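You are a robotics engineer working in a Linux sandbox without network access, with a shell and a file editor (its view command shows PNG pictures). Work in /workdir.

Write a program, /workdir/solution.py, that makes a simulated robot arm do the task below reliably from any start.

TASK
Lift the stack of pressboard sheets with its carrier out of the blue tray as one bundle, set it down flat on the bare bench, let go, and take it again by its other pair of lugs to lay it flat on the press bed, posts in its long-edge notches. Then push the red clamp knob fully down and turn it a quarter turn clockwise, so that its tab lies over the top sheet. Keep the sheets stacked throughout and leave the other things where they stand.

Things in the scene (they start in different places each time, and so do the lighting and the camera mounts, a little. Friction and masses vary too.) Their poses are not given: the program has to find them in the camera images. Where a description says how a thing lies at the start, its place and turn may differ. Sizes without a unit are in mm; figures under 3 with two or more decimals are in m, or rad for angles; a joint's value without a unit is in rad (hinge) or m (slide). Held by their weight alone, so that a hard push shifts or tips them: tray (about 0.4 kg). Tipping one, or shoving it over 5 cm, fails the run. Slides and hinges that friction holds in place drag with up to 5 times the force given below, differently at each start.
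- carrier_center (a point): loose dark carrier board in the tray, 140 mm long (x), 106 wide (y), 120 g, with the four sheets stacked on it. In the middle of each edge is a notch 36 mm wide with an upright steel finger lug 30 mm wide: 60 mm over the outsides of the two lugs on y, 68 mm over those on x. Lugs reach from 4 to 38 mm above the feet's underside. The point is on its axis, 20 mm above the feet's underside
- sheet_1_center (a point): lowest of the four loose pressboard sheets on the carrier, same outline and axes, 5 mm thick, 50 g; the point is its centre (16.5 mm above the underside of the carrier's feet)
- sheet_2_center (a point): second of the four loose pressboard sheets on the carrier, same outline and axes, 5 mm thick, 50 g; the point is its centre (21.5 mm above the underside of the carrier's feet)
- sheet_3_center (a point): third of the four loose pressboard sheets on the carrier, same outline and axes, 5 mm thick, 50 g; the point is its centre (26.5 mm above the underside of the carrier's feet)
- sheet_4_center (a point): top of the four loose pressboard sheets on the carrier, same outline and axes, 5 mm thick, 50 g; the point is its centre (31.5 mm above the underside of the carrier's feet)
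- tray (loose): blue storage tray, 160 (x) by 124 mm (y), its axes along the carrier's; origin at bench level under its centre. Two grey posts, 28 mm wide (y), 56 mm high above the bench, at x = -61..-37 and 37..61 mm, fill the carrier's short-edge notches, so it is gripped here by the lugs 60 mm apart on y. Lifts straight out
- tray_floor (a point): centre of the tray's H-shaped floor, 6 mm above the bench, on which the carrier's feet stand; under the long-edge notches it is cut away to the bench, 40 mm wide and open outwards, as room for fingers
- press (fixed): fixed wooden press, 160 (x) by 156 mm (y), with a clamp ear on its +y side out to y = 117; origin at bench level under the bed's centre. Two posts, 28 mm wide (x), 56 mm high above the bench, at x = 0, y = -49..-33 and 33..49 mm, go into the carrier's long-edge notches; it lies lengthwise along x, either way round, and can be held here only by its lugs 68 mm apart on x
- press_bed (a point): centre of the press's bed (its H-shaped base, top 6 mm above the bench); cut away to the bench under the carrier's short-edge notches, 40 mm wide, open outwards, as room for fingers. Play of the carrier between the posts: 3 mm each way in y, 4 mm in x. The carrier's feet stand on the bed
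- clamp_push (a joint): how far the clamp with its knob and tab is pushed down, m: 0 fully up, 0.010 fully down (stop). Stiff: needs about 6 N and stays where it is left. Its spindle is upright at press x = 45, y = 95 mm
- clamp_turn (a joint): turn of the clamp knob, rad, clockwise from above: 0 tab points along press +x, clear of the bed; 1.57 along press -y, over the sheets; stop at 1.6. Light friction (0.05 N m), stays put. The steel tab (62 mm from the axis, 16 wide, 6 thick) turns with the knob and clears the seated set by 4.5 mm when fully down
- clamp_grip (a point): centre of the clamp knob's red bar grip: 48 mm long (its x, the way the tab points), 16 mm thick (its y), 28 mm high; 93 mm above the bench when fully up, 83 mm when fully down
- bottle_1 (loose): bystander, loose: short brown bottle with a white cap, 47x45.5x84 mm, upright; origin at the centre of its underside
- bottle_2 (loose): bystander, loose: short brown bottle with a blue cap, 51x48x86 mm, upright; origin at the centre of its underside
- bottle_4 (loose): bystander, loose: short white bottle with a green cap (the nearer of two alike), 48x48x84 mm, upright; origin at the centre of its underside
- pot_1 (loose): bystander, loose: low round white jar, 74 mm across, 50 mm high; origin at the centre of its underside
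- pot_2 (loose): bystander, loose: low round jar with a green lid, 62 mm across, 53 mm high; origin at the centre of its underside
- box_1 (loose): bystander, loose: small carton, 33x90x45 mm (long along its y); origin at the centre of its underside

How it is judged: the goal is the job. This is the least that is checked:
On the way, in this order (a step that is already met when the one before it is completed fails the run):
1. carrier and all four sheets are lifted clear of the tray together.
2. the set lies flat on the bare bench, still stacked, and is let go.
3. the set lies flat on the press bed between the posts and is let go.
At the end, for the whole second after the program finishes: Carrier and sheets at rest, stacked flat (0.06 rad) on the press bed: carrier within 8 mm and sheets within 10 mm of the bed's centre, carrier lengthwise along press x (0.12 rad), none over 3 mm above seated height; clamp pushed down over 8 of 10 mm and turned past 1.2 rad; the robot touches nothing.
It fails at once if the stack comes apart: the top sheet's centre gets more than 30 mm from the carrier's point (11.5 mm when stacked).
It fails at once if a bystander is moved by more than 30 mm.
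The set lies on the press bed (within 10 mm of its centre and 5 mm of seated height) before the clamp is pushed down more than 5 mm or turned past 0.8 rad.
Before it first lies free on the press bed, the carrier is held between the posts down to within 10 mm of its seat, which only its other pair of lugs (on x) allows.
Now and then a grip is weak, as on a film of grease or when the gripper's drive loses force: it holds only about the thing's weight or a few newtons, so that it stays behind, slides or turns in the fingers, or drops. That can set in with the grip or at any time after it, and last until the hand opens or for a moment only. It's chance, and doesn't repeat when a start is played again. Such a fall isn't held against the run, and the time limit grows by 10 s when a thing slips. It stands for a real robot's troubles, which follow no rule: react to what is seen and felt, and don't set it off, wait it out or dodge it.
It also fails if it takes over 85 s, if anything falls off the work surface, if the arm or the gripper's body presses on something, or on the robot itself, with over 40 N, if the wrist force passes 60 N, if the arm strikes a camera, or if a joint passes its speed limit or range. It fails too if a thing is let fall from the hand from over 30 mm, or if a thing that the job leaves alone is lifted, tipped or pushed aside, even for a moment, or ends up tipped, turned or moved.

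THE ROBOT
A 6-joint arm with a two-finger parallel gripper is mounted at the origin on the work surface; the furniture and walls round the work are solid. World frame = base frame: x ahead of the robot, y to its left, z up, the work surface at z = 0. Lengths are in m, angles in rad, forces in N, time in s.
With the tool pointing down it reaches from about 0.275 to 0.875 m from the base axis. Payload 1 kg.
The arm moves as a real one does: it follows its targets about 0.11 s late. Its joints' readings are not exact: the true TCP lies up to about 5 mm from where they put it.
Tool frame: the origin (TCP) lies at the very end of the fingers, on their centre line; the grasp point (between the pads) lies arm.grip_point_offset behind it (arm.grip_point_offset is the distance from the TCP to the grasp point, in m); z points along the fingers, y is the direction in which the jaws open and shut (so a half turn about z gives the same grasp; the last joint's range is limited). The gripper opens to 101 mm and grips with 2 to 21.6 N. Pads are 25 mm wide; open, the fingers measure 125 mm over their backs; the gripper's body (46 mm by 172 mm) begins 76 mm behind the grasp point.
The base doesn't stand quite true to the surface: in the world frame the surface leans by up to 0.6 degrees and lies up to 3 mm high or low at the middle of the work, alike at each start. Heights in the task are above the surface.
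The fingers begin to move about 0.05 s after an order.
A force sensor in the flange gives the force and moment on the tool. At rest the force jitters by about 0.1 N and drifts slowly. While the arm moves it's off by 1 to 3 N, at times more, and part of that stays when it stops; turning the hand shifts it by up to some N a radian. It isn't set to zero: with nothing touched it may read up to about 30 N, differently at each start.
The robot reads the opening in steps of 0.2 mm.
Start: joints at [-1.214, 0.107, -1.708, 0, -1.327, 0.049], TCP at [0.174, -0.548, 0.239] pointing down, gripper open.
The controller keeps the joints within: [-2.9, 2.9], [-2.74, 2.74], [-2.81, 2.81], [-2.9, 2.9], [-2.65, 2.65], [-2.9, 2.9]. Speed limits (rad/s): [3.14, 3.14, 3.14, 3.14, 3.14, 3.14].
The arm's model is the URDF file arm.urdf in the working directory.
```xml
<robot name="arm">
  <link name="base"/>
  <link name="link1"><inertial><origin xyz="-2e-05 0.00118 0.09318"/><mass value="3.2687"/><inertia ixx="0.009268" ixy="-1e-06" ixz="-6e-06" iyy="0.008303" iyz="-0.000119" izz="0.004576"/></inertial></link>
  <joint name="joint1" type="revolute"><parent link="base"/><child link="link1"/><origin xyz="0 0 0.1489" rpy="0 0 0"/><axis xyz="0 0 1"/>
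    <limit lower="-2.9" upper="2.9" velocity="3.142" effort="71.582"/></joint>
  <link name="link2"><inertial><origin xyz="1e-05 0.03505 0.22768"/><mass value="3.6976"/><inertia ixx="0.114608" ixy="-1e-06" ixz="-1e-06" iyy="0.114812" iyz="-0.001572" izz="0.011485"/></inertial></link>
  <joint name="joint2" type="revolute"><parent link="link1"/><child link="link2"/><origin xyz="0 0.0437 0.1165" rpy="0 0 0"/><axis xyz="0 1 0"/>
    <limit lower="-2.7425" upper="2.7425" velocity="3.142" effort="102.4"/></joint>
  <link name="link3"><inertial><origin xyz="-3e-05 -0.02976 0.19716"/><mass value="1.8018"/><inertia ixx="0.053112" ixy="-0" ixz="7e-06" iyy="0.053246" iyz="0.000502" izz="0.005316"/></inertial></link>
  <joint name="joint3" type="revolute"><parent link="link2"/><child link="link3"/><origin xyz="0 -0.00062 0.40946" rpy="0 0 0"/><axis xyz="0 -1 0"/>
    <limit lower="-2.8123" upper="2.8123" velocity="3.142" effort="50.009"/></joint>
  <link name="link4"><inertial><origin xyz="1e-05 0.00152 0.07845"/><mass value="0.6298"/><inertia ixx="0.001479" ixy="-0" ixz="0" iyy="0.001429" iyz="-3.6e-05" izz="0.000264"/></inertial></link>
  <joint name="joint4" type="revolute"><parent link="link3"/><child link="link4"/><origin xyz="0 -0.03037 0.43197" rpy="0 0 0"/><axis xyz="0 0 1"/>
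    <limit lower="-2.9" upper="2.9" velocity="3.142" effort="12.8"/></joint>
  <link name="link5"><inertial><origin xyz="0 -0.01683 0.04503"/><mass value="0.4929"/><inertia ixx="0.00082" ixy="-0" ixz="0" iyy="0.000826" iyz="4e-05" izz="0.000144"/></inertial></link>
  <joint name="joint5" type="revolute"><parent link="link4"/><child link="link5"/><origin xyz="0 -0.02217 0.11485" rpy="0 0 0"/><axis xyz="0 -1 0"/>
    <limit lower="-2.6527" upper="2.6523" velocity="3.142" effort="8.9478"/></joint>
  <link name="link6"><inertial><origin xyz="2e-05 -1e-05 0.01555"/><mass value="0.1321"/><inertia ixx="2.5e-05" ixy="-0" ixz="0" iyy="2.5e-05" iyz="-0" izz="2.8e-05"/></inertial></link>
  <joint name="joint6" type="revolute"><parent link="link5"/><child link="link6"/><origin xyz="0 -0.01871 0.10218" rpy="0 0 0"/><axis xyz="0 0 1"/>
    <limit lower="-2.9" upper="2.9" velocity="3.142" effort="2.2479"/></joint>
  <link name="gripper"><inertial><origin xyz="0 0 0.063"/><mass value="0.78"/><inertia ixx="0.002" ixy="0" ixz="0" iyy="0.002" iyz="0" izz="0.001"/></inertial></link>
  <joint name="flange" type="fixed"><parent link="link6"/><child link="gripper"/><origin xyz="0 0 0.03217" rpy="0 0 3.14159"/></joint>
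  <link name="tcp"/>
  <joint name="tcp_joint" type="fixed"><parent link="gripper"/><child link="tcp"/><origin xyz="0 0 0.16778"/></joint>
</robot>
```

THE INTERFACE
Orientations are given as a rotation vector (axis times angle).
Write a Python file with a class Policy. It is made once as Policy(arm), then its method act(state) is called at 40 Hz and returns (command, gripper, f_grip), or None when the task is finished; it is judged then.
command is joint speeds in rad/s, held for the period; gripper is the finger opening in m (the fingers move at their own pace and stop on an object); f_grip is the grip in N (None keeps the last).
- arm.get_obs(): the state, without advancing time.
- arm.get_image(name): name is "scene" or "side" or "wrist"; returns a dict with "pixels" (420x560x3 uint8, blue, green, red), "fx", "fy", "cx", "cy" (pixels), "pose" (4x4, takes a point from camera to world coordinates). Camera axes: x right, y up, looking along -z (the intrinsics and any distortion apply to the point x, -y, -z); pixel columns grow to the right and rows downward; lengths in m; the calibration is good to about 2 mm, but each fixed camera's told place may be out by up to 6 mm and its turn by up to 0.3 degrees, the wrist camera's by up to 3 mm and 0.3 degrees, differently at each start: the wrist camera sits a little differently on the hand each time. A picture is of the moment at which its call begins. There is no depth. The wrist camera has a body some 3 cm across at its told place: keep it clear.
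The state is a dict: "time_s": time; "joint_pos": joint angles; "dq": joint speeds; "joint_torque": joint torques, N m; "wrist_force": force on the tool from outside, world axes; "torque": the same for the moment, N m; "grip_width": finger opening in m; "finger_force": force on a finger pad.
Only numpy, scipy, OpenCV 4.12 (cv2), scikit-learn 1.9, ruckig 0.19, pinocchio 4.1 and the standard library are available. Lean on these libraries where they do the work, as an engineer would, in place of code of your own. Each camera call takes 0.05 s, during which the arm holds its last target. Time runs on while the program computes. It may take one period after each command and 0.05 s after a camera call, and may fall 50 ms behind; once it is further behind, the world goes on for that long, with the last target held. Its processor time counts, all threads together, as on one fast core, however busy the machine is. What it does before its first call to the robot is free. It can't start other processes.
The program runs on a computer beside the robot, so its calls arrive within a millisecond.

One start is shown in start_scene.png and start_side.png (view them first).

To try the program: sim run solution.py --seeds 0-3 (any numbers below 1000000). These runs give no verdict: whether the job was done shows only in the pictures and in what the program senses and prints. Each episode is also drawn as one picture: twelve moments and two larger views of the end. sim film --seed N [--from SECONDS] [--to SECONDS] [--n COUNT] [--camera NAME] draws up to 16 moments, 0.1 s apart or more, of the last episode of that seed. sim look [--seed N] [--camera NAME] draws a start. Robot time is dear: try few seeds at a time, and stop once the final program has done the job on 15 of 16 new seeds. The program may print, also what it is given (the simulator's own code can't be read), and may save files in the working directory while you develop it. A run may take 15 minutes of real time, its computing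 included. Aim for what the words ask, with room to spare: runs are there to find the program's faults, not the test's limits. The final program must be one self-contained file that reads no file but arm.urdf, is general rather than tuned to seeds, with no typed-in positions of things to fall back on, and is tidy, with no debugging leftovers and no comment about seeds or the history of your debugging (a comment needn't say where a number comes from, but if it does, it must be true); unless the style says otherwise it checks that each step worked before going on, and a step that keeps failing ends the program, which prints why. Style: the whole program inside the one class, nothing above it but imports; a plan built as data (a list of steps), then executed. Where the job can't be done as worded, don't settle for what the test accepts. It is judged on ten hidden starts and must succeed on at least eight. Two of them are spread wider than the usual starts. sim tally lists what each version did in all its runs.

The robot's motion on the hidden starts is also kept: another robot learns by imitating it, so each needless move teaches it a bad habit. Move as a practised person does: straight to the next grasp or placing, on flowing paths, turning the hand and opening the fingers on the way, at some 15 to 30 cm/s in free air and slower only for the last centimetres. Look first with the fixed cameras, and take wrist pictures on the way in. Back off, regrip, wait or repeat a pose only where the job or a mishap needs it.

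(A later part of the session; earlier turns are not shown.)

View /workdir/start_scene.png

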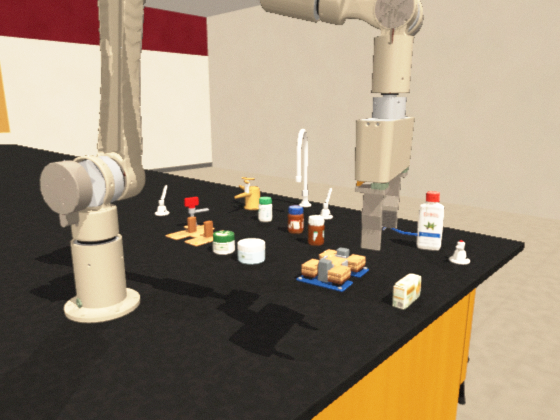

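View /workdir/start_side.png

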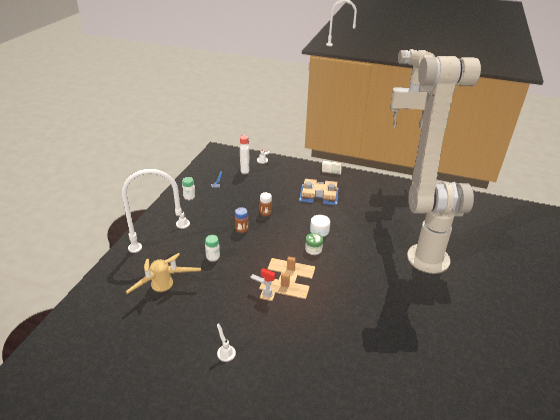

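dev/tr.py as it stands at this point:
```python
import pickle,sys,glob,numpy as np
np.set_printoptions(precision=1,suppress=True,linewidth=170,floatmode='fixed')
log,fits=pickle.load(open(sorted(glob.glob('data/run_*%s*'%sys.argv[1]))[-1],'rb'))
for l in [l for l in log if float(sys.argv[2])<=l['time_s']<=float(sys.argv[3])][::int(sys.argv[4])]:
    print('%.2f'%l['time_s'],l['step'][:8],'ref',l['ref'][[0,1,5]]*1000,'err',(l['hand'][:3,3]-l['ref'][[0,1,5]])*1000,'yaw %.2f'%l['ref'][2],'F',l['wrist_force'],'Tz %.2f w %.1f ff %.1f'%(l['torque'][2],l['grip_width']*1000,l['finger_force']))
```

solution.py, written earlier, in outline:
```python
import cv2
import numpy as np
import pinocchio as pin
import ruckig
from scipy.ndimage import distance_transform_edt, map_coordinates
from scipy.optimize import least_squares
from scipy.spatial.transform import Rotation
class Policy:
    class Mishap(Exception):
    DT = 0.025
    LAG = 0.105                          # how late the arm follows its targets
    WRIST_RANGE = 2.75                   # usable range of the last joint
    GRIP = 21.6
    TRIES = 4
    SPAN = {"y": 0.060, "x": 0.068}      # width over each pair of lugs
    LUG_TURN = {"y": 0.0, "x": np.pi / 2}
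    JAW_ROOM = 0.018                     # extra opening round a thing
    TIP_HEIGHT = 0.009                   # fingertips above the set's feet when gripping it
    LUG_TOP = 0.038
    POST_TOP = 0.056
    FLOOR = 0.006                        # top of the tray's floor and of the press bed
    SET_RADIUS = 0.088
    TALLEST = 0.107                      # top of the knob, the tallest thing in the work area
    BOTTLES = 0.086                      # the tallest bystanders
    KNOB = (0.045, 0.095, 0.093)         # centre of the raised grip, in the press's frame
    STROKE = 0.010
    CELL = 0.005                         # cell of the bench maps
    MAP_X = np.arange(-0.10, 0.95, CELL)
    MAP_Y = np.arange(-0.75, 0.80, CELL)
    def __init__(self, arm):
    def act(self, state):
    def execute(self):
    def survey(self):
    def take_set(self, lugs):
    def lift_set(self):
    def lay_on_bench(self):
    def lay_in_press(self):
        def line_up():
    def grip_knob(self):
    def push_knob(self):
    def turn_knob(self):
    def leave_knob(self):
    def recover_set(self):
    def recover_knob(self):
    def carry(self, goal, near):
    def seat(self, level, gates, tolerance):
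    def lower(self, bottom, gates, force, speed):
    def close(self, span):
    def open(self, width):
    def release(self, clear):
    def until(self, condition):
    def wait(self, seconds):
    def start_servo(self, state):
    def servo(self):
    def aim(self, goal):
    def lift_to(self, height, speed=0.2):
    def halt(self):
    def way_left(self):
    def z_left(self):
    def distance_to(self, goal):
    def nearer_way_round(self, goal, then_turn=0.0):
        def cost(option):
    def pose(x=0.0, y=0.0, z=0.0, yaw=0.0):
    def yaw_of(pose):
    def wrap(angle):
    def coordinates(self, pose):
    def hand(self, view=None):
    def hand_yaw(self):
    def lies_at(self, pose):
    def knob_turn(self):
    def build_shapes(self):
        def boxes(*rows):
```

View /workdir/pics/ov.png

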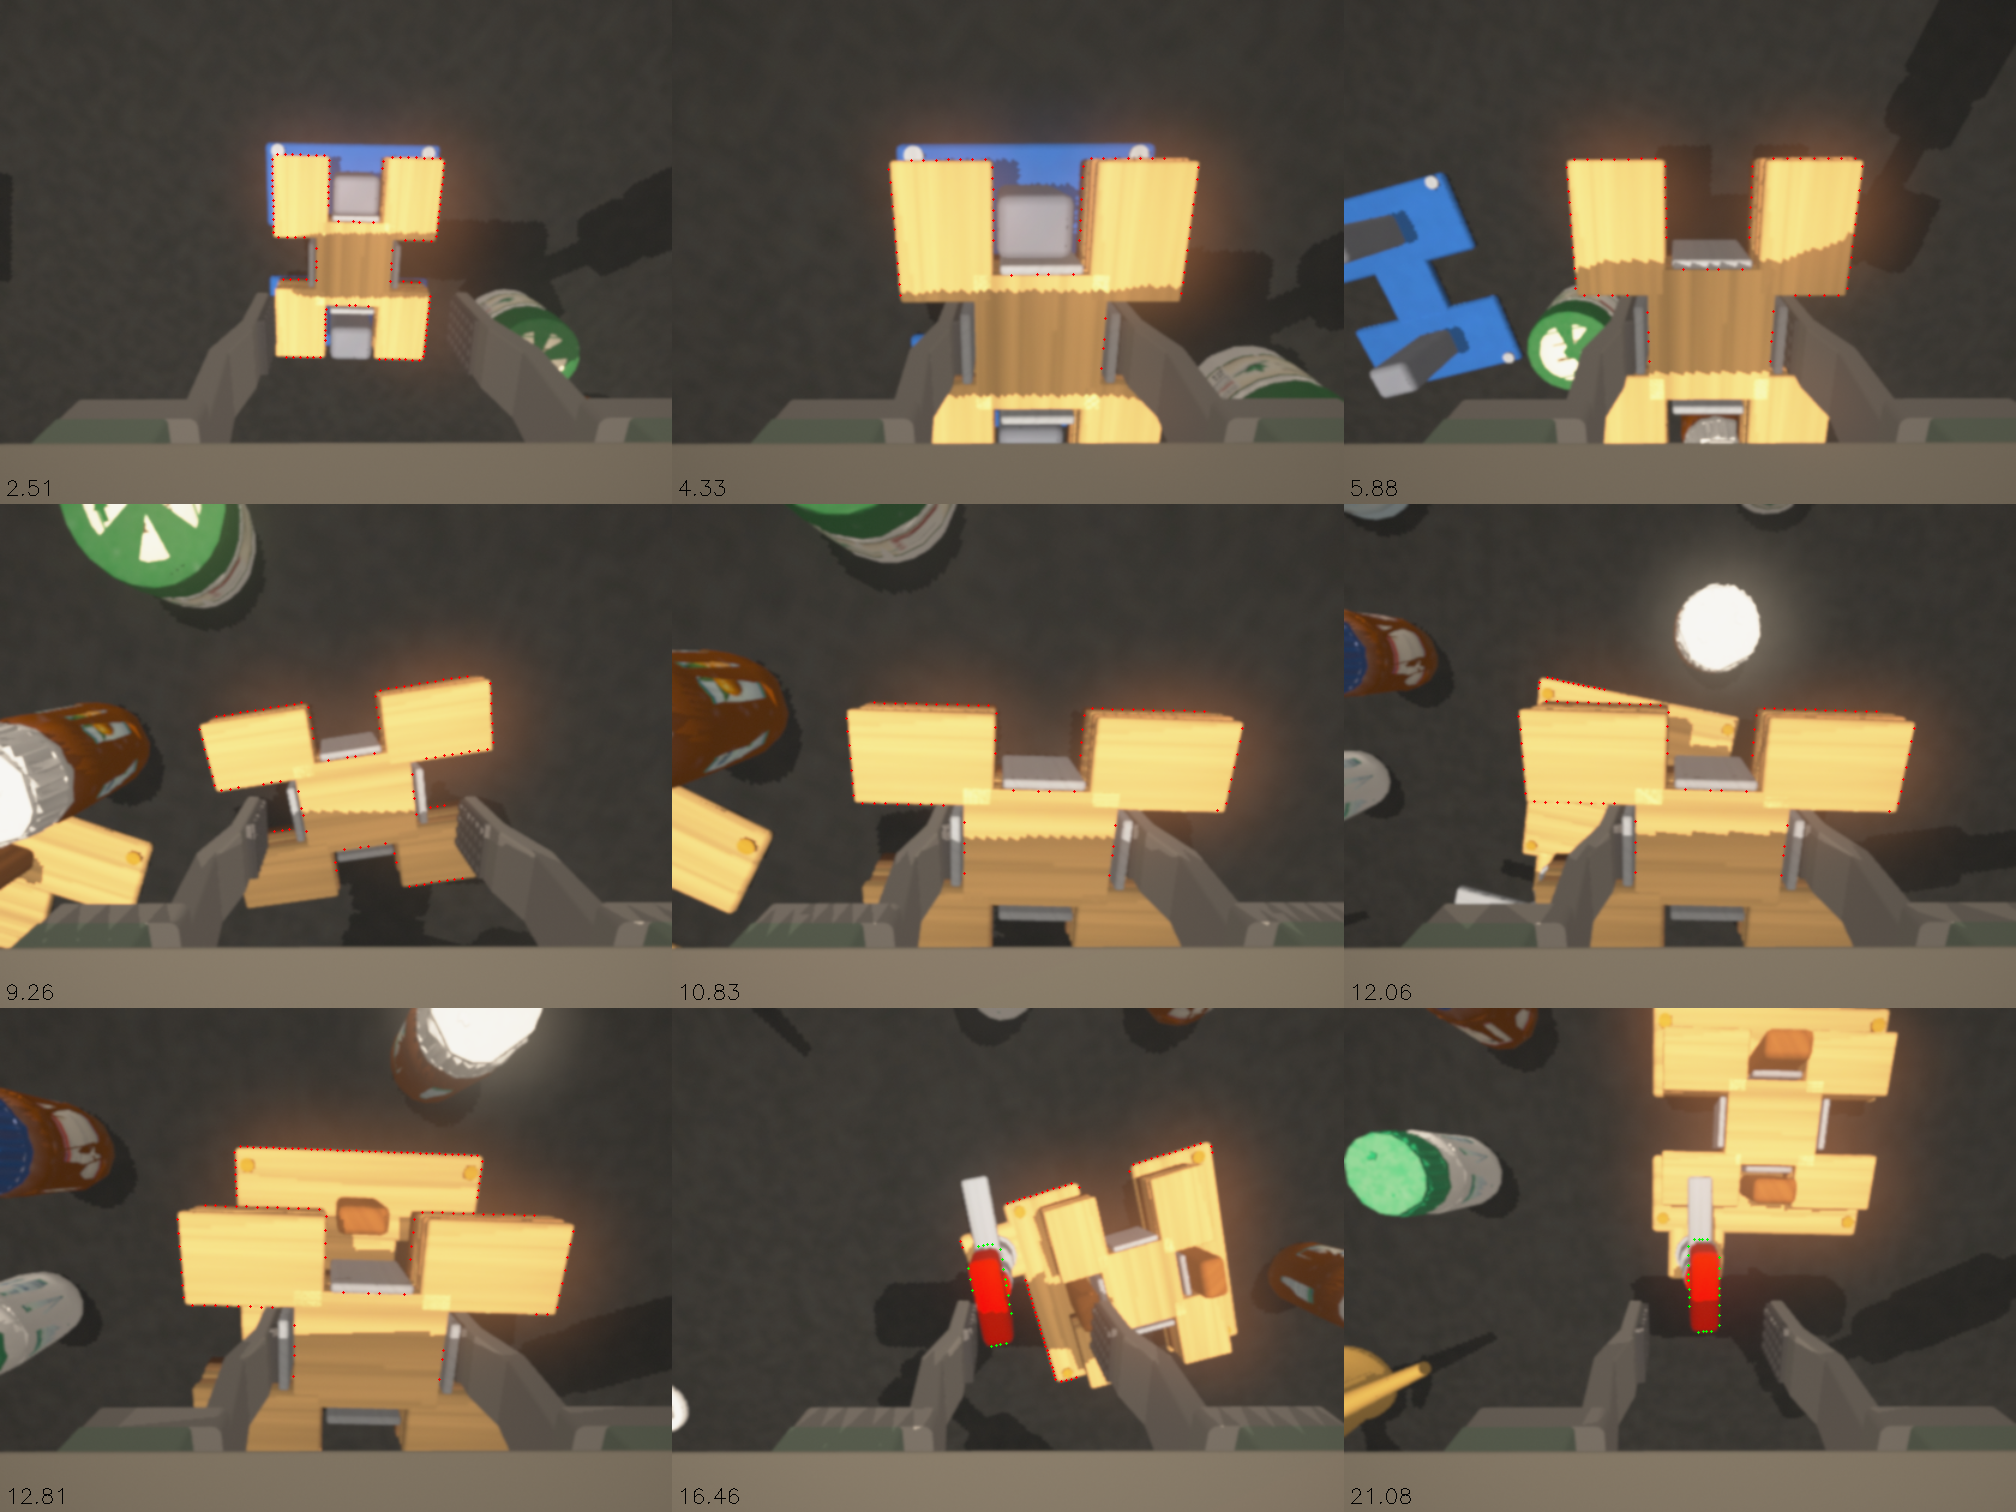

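```bash
cd /workdir; cat > dev/id.py <<'E'
import pickle,glob,sys,numpy as np,pinocchio as pin
sys.path.insert(0,'.');from solution import Policy
from scipy.spatial.transform import Rotation
from scipy.optimize import least_squares
np.set_printoptions(precision=4,suppress=True,linewidth=160)
P=Policy(None);m,d=P.robot,P.robot_data
log,_=pickle.load(open(glob.glob('data/run_*19040*')[0],'rb'));log=[l for l in log if .5<l['time_s']<17.3]
t=np.array([l['time_s'] for l in log]);q=np.array([l['joint_pos'] for l in log]);dq=np.array([l['dq'] for l in log]);qc=[]
for l in log:
    x,y,a,b,c,z=l['ref'];R=Rotation.from_euler('ZYX',[a,b,c]).as_matrix()@np.diag([1.,-1,-1]);k=l['joint_pos'].copy()
    for _ in range(5):
        J=pin.computeFrameJacobian(m,d,k,P.tcp,pin.LOCAL_WORLD_ALIGNED);T=pin.updateFramePlacement(m,d,P.tcp);k=k+np.linalg.solve(J,np.r_[[x,y,z]-T.translation,pin.log3(R@T.rotation.T)])
    qc.append(k+l['trim'])
qc=np.array(qc);tn=np.r_[t[1:],t[-1]+.025];tt=np.c_[tn-.025,tn-1e-4].ravel();qq=np.stack([np.vstack([qc[:1],qc[:-1]]),qc],1).reshape(-1,6)
ddq=np.gradient(dq,t,axis=0);tau=np.array([pin.rnea(m,d,a,b,c)-pin.rnea(m,d,a,0*b,0*c) for a,b,c in zip(q,dq,ddq)])
for j in (0,1,2,4,5):
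    best=[]
    for D in np.arange(0.0,.1,.005):
        y=np.interp(t-D,tt,qq[:,j])-q[:,j];A=np.c_[dq[:,j],tau[:,j],ddq[:,j],np.tanh(dq[:,j]/.01),t*0+1];c=np.linalg.lstsq(A,y)[0];best.append((np.std(y-A@c),D,c*1000))
    print(j,min(best,key=lambda b:b[0]),np.diag(pin.crba(m,d,q[300]))[j])
E
python dev/id.py; python dev/tr.py 19040 5.25 5.5 1
```

```text
0 (np.float64(0.0004892798622007674), np.float64(0.085), array([18.1558,  1.5471, -1.1678,  0.2786,  0.1291])) 0.31148109520607276
1 (np.float64(0.0019012164250052322), np.float64(0.06), array([39.2466,  1.0935,  0.5962,  0.2609,  0.5036])) 0.6893287809162941
2 (np.float64(0.002723066299330824), np.float64(0.06), array([ 43.6126,   1.5064,   0.2553,   0.4752, -12.4196])) 0.8488771130787796
4 (np.float64(0.0014430816554117391), np.float64(0.09), array([12.3516, 20.6447, -0.6087, -0.075 ,  0.6266])) 0.036060083979727646
5 (np.float64(0.34663564323161367), np.float64(0.0), array([-183.4956, 6665.3546,   -9.9692,   24.8841,  544.3673])) 0.0010280000660500002
5.26 set it d ref [ 398.4 -128.5  117.4] err [ 16.7 -30.8   0.8] yaw -2.64 F [-7.5 -5.6 -8.5] Tz 0.07 w 59.9 ff 21.6
5.28 set it d ref [ 395.0 -122.0  117.4] err [ 16.8 -31.7   0.9] yaw -2.64 F [-8.3 -7.4 -7.1] Tz 0.07 w 59.9 ff 21.6
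5.31 set it d ref [ 391.7 -115.5  117.4] err [ 16.9 -32.3   1.0] yaw -2.65 F [-7.9 -6.1 -6.1] Tz 0.06 w 59.9 ff 21.6
5.33 set it d ref [ 388.4 -109.0  117.4] err [ 17.1 -32.7   1.2] yaw -2.66 F [-8.2 -7.2 -5.5] Tz 0.09 w 59.9 ff 21.6
5.36 set it d ref [ 385.1 -102.5  117.4] err [ 17.2 -32.9   1.6] yaw -2.66 F [-7.8 -7.4 -4.3] Tz 0.08 w 59.9 ff 11.0
5.38 set it d ref [381.7 -96.0 117.4] err [ 17.6 -33.0   1.7] yaw -2.67 F [-7.8 -7.1 -7.6] Tz 0.06 w 59.9 ff 21.6
5.41 set it d ref [378.4 -89.5 117.4] err [ 17.6 -33.0   1.5] yaw -2.68 F [-8.1 -7.1 -8.1] Tz 0.07 w 59.9 ff 21.6
5.43 set it d ref [375.1 -83.0 117.4] err [ 17.2 -32.8   1.3] yaw -2.68 F [-7.3 -6.4 -7.7] Tz 0.08 w 59.9 ff 21.6
5.46 set it d ref [371.7 -76.5 117.4] err [ 16.8 -32.7   1.3] yaw -2.69 F [-7.7 -5.5 -6.3] Tz 0.07 w 59.9 ff 21.6
5.48 set it d ref [368.4 -70.0 117.4] err [ 16.6 -32.7   1.3] yaw -2.70 F [-8.2 -5.2 -6.0] Tz 0.08 w 59.9 ff 21.6
```

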